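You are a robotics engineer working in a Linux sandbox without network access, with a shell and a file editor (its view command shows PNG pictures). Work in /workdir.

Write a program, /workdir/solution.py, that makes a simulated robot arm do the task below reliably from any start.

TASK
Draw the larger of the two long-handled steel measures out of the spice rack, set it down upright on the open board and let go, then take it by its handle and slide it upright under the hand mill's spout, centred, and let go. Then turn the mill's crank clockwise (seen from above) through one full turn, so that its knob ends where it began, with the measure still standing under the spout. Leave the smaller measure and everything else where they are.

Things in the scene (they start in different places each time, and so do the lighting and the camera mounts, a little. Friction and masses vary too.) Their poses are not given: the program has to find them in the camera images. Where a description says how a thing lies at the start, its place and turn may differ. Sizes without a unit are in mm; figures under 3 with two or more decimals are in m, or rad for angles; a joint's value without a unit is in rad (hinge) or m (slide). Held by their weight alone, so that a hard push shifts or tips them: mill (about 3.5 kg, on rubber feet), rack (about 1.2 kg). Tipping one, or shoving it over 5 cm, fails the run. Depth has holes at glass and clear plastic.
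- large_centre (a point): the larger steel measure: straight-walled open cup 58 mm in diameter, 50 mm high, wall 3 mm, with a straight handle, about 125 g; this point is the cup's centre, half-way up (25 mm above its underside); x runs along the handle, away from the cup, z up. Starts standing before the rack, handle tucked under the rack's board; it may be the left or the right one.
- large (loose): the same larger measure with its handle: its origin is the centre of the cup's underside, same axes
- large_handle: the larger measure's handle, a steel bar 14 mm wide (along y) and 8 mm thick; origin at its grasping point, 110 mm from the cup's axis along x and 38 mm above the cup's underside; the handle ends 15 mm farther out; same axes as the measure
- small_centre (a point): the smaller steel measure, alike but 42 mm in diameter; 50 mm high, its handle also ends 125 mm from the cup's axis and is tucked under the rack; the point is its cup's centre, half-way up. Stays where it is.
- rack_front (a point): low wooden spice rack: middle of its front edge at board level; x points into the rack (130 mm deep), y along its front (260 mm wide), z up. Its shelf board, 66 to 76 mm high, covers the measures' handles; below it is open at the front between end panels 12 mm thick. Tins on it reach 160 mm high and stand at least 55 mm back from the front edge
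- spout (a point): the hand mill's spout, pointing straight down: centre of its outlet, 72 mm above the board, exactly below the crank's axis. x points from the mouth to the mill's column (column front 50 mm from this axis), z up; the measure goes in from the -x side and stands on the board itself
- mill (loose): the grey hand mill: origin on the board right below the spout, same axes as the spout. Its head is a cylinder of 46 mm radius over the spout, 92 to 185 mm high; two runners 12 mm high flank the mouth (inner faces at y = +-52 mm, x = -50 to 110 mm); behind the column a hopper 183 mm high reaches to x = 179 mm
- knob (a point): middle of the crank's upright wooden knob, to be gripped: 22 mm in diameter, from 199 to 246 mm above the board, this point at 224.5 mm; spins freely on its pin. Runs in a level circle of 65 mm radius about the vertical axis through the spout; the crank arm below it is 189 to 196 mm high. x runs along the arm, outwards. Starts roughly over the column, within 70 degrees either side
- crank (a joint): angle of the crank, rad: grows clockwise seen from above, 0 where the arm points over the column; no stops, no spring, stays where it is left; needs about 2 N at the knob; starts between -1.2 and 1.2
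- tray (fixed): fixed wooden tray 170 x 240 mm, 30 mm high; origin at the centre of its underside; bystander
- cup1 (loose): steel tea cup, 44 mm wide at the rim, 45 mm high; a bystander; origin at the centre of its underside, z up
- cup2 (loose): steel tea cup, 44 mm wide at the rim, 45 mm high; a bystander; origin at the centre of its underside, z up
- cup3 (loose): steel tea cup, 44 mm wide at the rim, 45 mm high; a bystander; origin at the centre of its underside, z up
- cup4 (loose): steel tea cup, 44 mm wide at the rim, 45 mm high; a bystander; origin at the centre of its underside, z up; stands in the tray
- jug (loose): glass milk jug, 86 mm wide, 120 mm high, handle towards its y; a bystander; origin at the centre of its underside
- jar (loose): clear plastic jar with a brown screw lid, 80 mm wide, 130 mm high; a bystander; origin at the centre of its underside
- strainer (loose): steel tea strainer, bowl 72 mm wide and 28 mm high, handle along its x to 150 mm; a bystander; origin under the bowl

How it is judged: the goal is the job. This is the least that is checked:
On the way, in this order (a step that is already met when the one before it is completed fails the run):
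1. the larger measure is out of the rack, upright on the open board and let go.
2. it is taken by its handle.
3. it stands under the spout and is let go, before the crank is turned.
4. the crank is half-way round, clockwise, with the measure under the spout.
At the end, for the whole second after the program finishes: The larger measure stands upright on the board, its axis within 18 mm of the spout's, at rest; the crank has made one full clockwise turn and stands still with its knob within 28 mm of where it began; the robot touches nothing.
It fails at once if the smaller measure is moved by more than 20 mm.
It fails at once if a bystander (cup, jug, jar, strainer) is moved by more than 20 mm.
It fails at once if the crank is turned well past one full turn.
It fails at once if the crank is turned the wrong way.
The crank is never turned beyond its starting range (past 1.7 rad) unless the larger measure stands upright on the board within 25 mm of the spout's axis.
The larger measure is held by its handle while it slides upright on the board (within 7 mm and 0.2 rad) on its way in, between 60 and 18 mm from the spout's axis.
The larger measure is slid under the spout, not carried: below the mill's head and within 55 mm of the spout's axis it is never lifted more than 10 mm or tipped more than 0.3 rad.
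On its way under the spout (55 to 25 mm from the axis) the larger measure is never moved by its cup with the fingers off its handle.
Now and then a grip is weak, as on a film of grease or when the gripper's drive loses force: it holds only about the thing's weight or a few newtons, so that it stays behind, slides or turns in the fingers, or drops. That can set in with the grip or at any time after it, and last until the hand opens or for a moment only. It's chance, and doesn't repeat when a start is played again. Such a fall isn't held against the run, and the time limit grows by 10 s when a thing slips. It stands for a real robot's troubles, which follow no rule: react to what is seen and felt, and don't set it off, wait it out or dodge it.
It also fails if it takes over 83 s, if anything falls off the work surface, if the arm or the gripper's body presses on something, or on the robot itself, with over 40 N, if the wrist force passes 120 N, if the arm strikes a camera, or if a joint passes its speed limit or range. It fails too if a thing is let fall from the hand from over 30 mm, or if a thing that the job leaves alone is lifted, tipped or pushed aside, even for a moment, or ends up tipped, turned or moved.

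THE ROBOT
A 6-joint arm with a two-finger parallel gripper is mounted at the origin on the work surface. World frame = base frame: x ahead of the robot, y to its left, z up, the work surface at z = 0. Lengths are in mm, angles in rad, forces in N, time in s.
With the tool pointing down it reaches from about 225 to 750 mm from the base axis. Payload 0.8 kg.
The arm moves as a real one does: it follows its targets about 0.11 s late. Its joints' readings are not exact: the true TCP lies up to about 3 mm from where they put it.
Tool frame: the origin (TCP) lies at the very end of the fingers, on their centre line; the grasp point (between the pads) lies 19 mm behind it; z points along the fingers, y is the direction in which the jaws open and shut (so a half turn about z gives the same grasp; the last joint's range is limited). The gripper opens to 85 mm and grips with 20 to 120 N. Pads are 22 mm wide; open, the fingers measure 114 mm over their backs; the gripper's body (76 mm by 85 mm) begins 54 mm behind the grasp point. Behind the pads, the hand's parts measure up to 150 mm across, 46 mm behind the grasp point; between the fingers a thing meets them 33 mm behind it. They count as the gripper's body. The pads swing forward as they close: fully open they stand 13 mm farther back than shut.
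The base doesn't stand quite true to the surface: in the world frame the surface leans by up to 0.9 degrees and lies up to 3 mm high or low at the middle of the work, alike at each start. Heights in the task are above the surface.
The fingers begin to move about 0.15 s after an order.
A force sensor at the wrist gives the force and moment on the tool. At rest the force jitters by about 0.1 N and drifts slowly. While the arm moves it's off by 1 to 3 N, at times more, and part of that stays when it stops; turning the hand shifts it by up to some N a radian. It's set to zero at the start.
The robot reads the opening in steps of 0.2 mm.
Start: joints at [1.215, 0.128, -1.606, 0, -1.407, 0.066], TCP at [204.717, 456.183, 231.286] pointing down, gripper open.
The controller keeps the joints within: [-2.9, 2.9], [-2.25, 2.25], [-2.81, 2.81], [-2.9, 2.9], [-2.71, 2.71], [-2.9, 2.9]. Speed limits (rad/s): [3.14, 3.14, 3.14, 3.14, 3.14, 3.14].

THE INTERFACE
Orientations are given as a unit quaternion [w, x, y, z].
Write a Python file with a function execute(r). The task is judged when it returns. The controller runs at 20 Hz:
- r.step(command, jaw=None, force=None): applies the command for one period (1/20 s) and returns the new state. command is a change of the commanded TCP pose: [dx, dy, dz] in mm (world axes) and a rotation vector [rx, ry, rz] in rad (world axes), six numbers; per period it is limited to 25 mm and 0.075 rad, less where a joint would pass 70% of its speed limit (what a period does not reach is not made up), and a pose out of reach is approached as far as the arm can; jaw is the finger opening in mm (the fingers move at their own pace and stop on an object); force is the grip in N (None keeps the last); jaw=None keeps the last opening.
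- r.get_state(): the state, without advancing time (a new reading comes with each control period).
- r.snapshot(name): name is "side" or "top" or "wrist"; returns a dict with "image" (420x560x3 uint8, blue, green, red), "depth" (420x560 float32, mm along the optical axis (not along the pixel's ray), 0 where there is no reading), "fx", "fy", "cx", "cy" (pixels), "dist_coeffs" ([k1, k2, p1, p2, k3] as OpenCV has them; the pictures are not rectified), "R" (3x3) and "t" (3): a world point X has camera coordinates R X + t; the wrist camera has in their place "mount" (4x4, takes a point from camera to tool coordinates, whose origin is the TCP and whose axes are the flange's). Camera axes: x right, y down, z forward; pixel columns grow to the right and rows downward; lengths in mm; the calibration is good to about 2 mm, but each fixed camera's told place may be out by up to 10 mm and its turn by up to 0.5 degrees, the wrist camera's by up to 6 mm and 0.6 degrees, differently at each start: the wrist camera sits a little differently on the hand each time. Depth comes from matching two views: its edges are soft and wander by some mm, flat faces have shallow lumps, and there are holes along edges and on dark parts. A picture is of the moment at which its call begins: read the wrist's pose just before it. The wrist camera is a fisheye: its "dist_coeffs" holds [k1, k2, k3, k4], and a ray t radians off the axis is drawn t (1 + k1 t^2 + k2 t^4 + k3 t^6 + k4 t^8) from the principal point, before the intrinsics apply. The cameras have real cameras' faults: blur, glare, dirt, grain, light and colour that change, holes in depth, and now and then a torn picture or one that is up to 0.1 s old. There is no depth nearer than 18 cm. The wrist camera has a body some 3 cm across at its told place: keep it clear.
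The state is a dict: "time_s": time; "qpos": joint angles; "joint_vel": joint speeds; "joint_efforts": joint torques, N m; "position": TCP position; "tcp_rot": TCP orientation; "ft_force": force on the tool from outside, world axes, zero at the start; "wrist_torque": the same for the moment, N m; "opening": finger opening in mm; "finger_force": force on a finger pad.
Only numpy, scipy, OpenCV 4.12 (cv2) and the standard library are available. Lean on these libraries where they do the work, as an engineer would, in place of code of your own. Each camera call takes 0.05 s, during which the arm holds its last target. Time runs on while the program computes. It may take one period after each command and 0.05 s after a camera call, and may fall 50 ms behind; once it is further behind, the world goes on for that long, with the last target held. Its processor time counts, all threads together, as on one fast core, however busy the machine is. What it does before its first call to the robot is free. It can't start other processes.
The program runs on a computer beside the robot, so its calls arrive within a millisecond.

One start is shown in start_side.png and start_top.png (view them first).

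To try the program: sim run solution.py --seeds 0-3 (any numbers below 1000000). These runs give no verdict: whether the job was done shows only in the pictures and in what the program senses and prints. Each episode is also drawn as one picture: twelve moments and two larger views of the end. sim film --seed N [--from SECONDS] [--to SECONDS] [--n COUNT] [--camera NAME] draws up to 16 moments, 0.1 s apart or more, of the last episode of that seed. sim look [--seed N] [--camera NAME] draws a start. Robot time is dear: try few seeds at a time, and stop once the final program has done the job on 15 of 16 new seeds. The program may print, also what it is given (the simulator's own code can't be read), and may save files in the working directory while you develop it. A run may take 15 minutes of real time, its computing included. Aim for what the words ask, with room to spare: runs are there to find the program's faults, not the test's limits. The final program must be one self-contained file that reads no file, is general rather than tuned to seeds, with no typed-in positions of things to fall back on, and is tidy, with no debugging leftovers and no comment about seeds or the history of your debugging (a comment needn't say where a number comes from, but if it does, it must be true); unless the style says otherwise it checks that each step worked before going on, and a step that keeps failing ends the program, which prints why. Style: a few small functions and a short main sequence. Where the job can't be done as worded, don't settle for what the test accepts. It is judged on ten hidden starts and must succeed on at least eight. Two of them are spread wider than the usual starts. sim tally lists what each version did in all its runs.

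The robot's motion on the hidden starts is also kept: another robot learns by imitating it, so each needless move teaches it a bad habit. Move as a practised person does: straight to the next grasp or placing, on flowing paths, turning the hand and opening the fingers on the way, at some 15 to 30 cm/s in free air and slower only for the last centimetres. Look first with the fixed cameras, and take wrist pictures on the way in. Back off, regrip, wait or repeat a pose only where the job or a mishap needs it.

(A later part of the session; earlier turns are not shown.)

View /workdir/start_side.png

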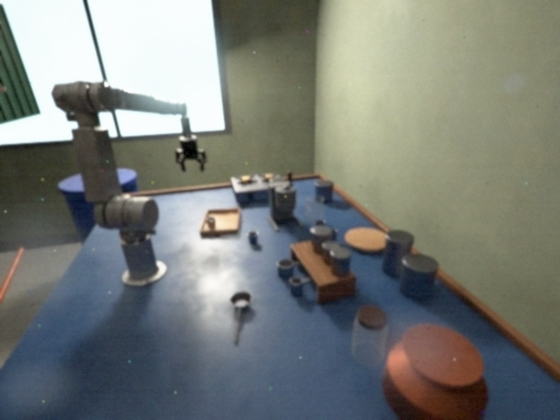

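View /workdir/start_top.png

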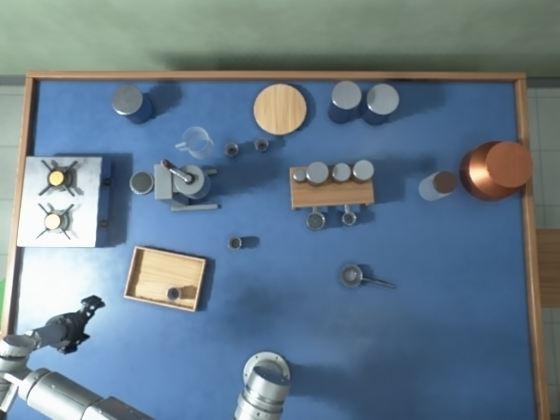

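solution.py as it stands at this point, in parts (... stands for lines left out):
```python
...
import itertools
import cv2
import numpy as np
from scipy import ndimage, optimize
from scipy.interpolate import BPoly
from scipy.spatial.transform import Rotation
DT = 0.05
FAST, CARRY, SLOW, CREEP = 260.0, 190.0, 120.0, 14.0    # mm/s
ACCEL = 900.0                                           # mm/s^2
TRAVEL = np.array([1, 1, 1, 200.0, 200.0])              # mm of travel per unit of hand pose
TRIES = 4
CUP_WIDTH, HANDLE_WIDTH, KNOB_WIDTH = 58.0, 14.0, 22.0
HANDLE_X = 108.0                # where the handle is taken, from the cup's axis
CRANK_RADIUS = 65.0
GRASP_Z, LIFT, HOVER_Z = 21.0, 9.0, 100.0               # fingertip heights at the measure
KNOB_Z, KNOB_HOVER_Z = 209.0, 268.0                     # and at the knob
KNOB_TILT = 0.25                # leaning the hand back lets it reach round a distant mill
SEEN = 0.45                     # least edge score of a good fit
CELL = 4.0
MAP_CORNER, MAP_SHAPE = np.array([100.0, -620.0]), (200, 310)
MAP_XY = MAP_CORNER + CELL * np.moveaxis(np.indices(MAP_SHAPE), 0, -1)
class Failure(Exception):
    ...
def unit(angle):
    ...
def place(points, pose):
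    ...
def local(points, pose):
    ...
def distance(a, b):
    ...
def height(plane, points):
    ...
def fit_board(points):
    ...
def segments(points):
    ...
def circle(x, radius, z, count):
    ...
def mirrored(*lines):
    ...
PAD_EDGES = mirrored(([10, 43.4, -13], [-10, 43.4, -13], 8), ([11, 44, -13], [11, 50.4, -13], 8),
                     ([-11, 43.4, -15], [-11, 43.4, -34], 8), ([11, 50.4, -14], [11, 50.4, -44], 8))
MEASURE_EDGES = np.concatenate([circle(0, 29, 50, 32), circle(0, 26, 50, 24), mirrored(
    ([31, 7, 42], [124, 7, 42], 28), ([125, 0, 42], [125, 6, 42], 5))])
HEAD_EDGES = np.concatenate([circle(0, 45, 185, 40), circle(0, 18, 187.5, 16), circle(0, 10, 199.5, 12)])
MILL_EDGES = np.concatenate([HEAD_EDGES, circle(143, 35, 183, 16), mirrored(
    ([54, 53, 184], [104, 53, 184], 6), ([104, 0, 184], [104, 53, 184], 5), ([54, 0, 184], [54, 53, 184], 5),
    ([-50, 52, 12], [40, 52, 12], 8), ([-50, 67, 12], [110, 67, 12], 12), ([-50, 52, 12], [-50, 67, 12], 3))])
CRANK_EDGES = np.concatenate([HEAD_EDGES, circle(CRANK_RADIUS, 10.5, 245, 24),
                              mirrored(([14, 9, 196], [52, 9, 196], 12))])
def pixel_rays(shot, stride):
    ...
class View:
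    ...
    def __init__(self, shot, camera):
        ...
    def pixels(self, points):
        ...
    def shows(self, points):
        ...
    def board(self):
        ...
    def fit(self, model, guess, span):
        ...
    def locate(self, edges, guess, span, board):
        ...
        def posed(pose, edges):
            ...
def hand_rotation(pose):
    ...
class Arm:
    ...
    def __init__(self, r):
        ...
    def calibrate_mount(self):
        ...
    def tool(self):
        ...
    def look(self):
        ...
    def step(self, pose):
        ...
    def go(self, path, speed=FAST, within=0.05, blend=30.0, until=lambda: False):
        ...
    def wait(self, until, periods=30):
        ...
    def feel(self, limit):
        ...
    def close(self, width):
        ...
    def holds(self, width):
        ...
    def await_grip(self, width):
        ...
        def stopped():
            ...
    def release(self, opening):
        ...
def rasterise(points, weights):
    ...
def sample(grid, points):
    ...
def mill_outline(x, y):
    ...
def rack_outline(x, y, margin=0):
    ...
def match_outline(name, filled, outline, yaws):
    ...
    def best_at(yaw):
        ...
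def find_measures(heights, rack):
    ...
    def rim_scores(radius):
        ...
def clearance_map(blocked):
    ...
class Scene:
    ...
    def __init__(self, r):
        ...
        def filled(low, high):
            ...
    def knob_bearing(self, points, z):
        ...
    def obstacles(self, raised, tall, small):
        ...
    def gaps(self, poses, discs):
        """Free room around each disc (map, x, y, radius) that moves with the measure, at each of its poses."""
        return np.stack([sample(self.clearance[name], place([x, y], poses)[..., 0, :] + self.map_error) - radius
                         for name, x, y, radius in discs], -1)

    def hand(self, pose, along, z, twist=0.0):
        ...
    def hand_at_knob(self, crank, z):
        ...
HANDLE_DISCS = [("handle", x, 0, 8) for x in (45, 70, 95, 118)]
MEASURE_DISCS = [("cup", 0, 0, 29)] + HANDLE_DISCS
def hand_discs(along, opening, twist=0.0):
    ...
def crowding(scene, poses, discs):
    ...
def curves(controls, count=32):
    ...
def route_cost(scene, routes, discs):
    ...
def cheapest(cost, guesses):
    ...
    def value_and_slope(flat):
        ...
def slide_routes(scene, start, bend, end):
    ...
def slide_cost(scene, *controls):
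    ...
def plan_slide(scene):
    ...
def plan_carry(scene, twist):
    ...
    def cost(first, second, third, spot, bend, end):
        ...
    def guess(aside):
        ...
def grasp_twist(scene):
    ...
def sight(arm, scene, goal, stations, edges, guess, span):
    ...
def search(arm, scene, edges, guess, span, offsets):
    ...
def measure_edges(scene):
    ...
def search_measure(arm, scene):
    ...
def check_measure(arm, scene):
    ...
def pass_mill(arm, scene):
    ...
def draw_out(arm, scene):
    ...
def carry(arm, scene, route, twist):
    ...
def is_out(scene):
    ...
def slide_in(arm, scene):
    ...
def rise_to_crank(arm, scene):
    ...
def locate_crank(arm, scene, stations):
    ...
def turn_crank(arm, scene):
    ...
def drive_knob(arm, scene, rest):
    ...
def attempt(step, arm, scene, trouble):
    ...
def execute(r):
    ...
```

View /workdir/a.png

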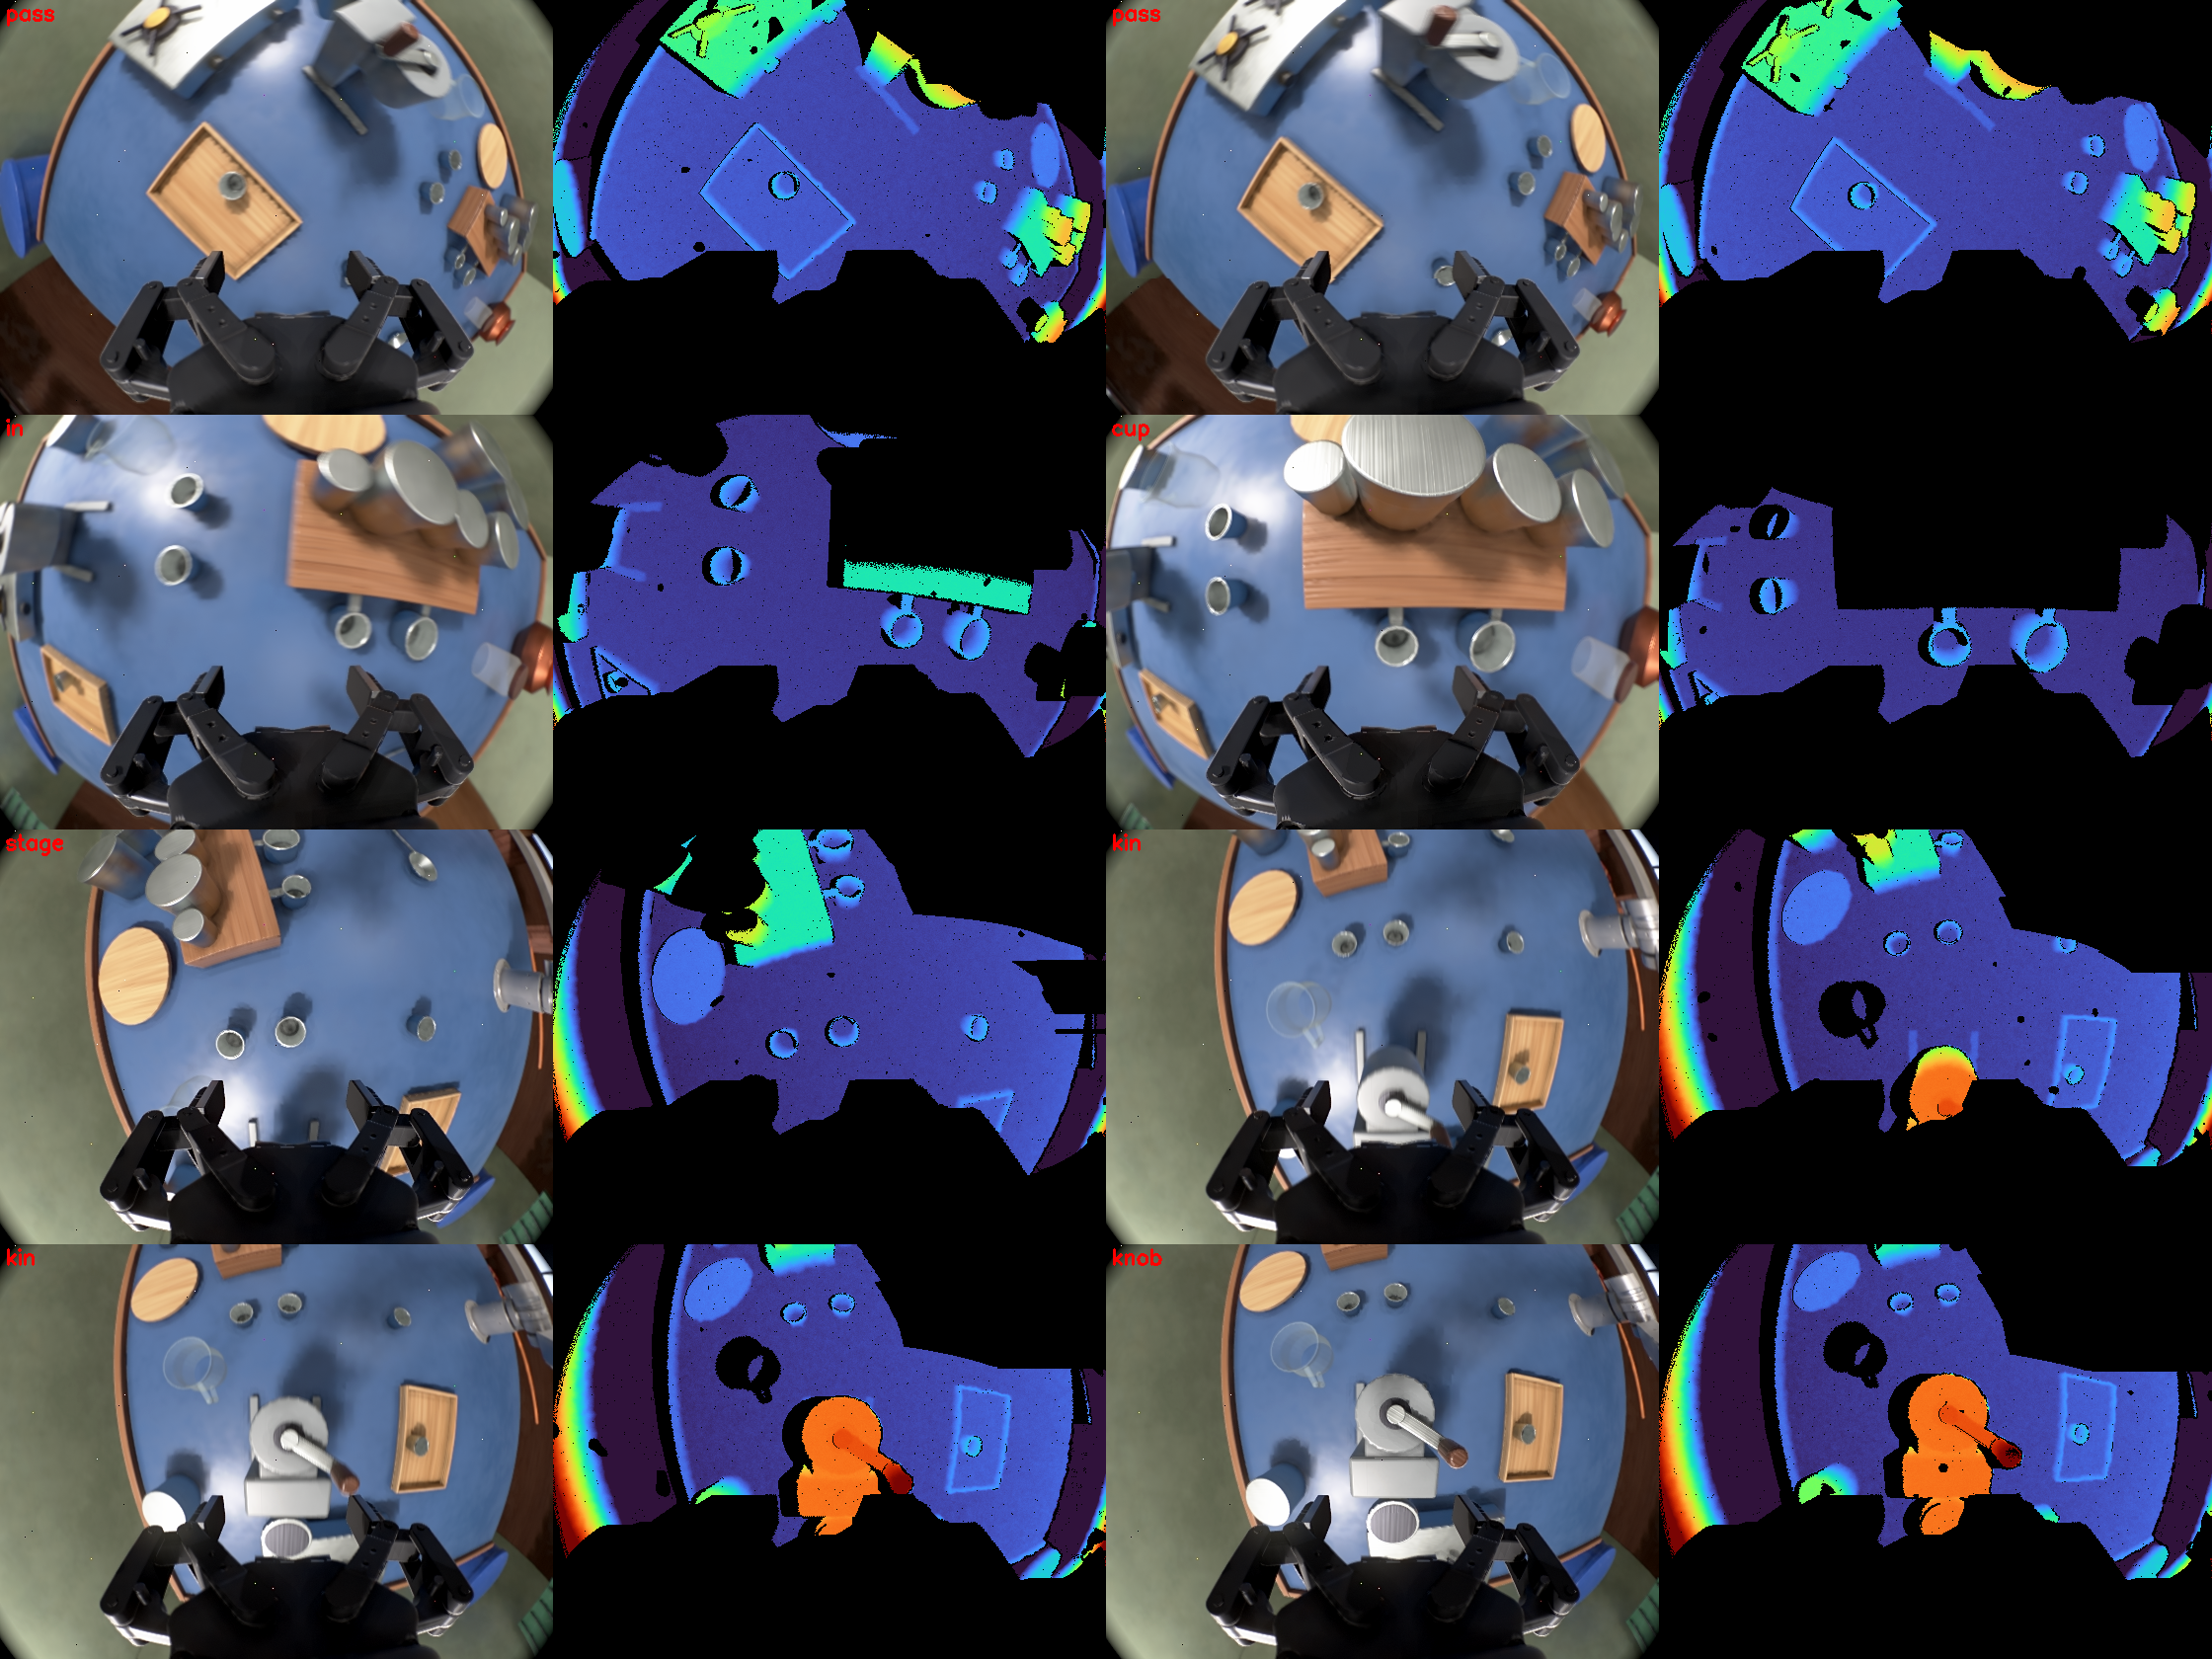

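```bash
cd /workdir; python3 - <<'E'
s=open('solution.py').read()
s=s.replace('''        return np.stack([sample(self.clearance[name], place([x, y], poses)[..., 0, :] + self.map_error) - radius
                         for name, x, y, radius in discs], -1)
''','''        centres = place([disc[1:3] for disc in discs], poses) + self.map_error
        return np.concatenate([sample(self.clearance[name], centres[..., [index], :]) - radius
                               for index, (name, _, _, radius) in enumerate(discs)], -1)
''')
open('solution.py','w').write(s)
E
OMP_NUM_THREADS=1 OPENBLAS_NUM_THREADS=1 python3 off.py
```

View /workdir/a.png

```text
0 t 0.64 0.27 tw 0.0 knob -0.68 gaps cup 15 han 45 fin 32 hand 25 | 16 d 150 yaw -1.81 -1.57 rackx -87 True
1 t 0.72 0.43 tw 0.0 knob 0.40 gaps cup 17 han 47 fin 33 hand 15 | 16 d 136 yaw -1.85 -1.54 rackx -30 True
2 t 0.68 0.48 tw 0.0 knob 1.00 gaps cup 10 han 48 fin 27 hand 7 | 15 d 134 yaw -1.69 -1.72 rackx -69 True
3 t 0.68 0.42 tw 0.0 knob 0.90 gaps cup 14 han 46 fin 30 hand 22 | 15 d 137 yaw -2.16 -1.85 rackx -120 True
4 t 0.64 0.36 tw 0.0 knob -0.26 gaps cup 10 han 46 fin 27 hand 18 | 15 d 139 yaw -1.73 -1.68 rackx -93 True
5 t 0.75 0.49 tw 0.0 knob -0.28 gaps cup 10 han 47 fin 27 hand 14 | 15 d 130 yaw -2.19 -1.95 rackx -83 True
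6 t 0.67 0.43 tw 0.0 knob -1.17 gaps cup 20 han 44 fin 32 hand 21 | 12 d 141 yaw -1.7 -1.63 rackx -46 True
7 t 0.67 0.38 tw 0.0 knob -0.85 gaps cup 18 han 49 fin 34 hand 19 | 15 d 136 yaw -1.41 -1.46 rackx -87 True
8 t 0.79 0.50 tw 0.0 knob -0.58 gaps cup 8 han 48 fin 24 hand 20 | 16 d 138 yaw -2.04 -1.61 rackx -109 True
9 t 0.73 0.50 tw 0.0 knob 0.47 gaps cup 14 han 48 fin 30 hand 14 | 16 d 137 yaw -1.76 -1.66 rackx -30 True
10 t 0.56 0.33 tw 0.0 knob 0.33 gaps cup 14 han 37 fin 20 hand 25 | 15 d 140 yaw -1.9 -1.69 rackx -46 True
11 t 0.54 0.26 tw 0.0 knob -0.03 gaps cup 14 han 45 fin 28 hand 21 | 16 d 138 yaw -1.93 -1.88 rackx -125 True
12 t 0.64 0.38 tw 0.6 knob 0.76 gaps cup 11 han 34 fin 8 hand 11 | 16 d 149 yaw -1.9 -1.61 rackx -71 True
13 t 0.72 0.48 tw 0.0 knob 1.01 gaps cup 16 han 48 fin 29 hand 25 | 16 d 179 yaw -1.85 -1.84 rackx -103 True
14 t 0.70 0.34 tw 0.0 knob -0.17 gaps cup 11 han 43 fin 28 hand 26 | 12 d 142 yaw -1.77 -1.93 rackx -120 True
15 t 0.62 0.48 tw 0.0 knob -0.36 gaps cup 17 han 49 fin 34 hand 27 | 12 d 143 yaw -2.06 -1.64 rackx -96 True
16 t 0.72 0.39 tw 0.0 knob -1.14 gaps cup 15 han 48 fin 29 hand 12 | 15 d 139 yaw -1.47 -1.67 rackx -64 True
17 t 0.58 0.38 tw 0.0 knob -0.32 gaps cup 12 han 47 fin 28 hand 20 | 14 d 138 yaw -1.88 -1.74 rackx -68 True
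18 t 0.61 0.41 tw 0.0 knob 0.45 gaps cup 5 han 46 fin 24 hand 7 | 13 d 136 yaw -1.63 -1.74 rackx -70 True
19 t 0.75 0.50 tw 0.0 knob 0.60 gaps cup 7 han 38 fin 22 hand 21 | 16 d 138 yaw -1.87 -1.62 rackx -55 True
20 t 0.71 0.40 tw 0.0 knob -0.29 gaps cup 14 han 36 fin 22 hand 22 | 14 d 140 yaw -1.75 -1.77 rackx -32 True
21 t 0.68 0.46 tw 0.0 knob 0.06 gaps cup 14 han 43 fin 31 hand 20 | 16 d 136 yaw -1.79 -1.57 rackx -109 True
22 t 0.75 0.40 tw 0.0 knob 0.22 gaps cup 16 han 47 fin 33 hand 17 | 16 d 137 yaw -1.83 -1.54 rackx -29 True
23 t 0.73 0.50 tw 0.0 knob -0.41 gaps cup 16 han 49 fin 33 hand 17 | 15 d 138 yaw -1.46 -1.7 rackx -49 True
24 t 0.76 0.49 tw 0.0 knob -0.21 gaps cup 12 han 48 fin 29 hand 17 | 16 d 132 yaw -2.09 -1.73 rackx -82 True
25 t 0.63 0.30 tw 0.0 knob -0.97 gaps cup 9 han 49 fin 27 hand 10 | 15 d 136 yaw -1.63 -1.69 rackx -55 True
26 t 0.68 0.19 tw 0.0 knob 1.15 gaps cup 12 han 47 fin 29 hand 20 | 16 d 138 yaw -1.57 -1.65 rackx -146 True
27 t 0.67 0.42 tw 0.0 knob -0.76 gaps cup 13 han 48 fin 30 hand 24 | 16 d 138 yaw -1.82 -1.54 rackx -118 True
28 t 0.59 0.37 tw 0.0 knob -0.64 gaps cup 15 han 49 fin 32 hand 26 | 16 d 137 yaw -1.84 -1.62 rackx -83 True
29 t 0.76 0.40 tw 0.0 knob 1.04 gaps cup 11 han 49 fin 28 hand 23 | 15 d 133 yaw -1.8 -1.7 rackx -126 True
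30 t 0.71 0.27 tw 0.0 knob 0.82 gaps cup 16 han 47 fin 33 hand 14 | 16 d 137 yaw -1.36 -1.63 rackx -134 True
31 t 0.76 0.55 tw 0.0 knob -0.43 gaps cup 9 han -25 fin 18 hand 24 | 16 d 296 yaw -0.53 -1.52 rackx -37 True
32 t 0.74 0.47 tw 0.0 knob -0.23 gaps cup 13 han 48 fin 29 hand 15 | 16 d 140 yaw -1.37 -1.57 rackx -96 True
33 t 0.73 0.38 tw 0.0 knob 0.01 gaps cup 17 han 48 fin 34 hand 29 | 12 d 142 yaw -1.91 -1.68 rackx -72 True
34 t 0.68 0.37 tw 0.0 knob -0.46 gaps cup 12 han 49 fin 29 hand 12 | 16 d 135 yaw -1.48 -1.59 rackx -57 True
35 t 0.69 0.50 tw 0.0 knob 0.94 gaps cup 16 han 45 fin 32 hand 19 | 14 d 142 yaw -2.02 -1.69 rackx -102 True
[2.72       0.17066667 0.42488889] [2.95878413 2.50605383 2.87042964]
```

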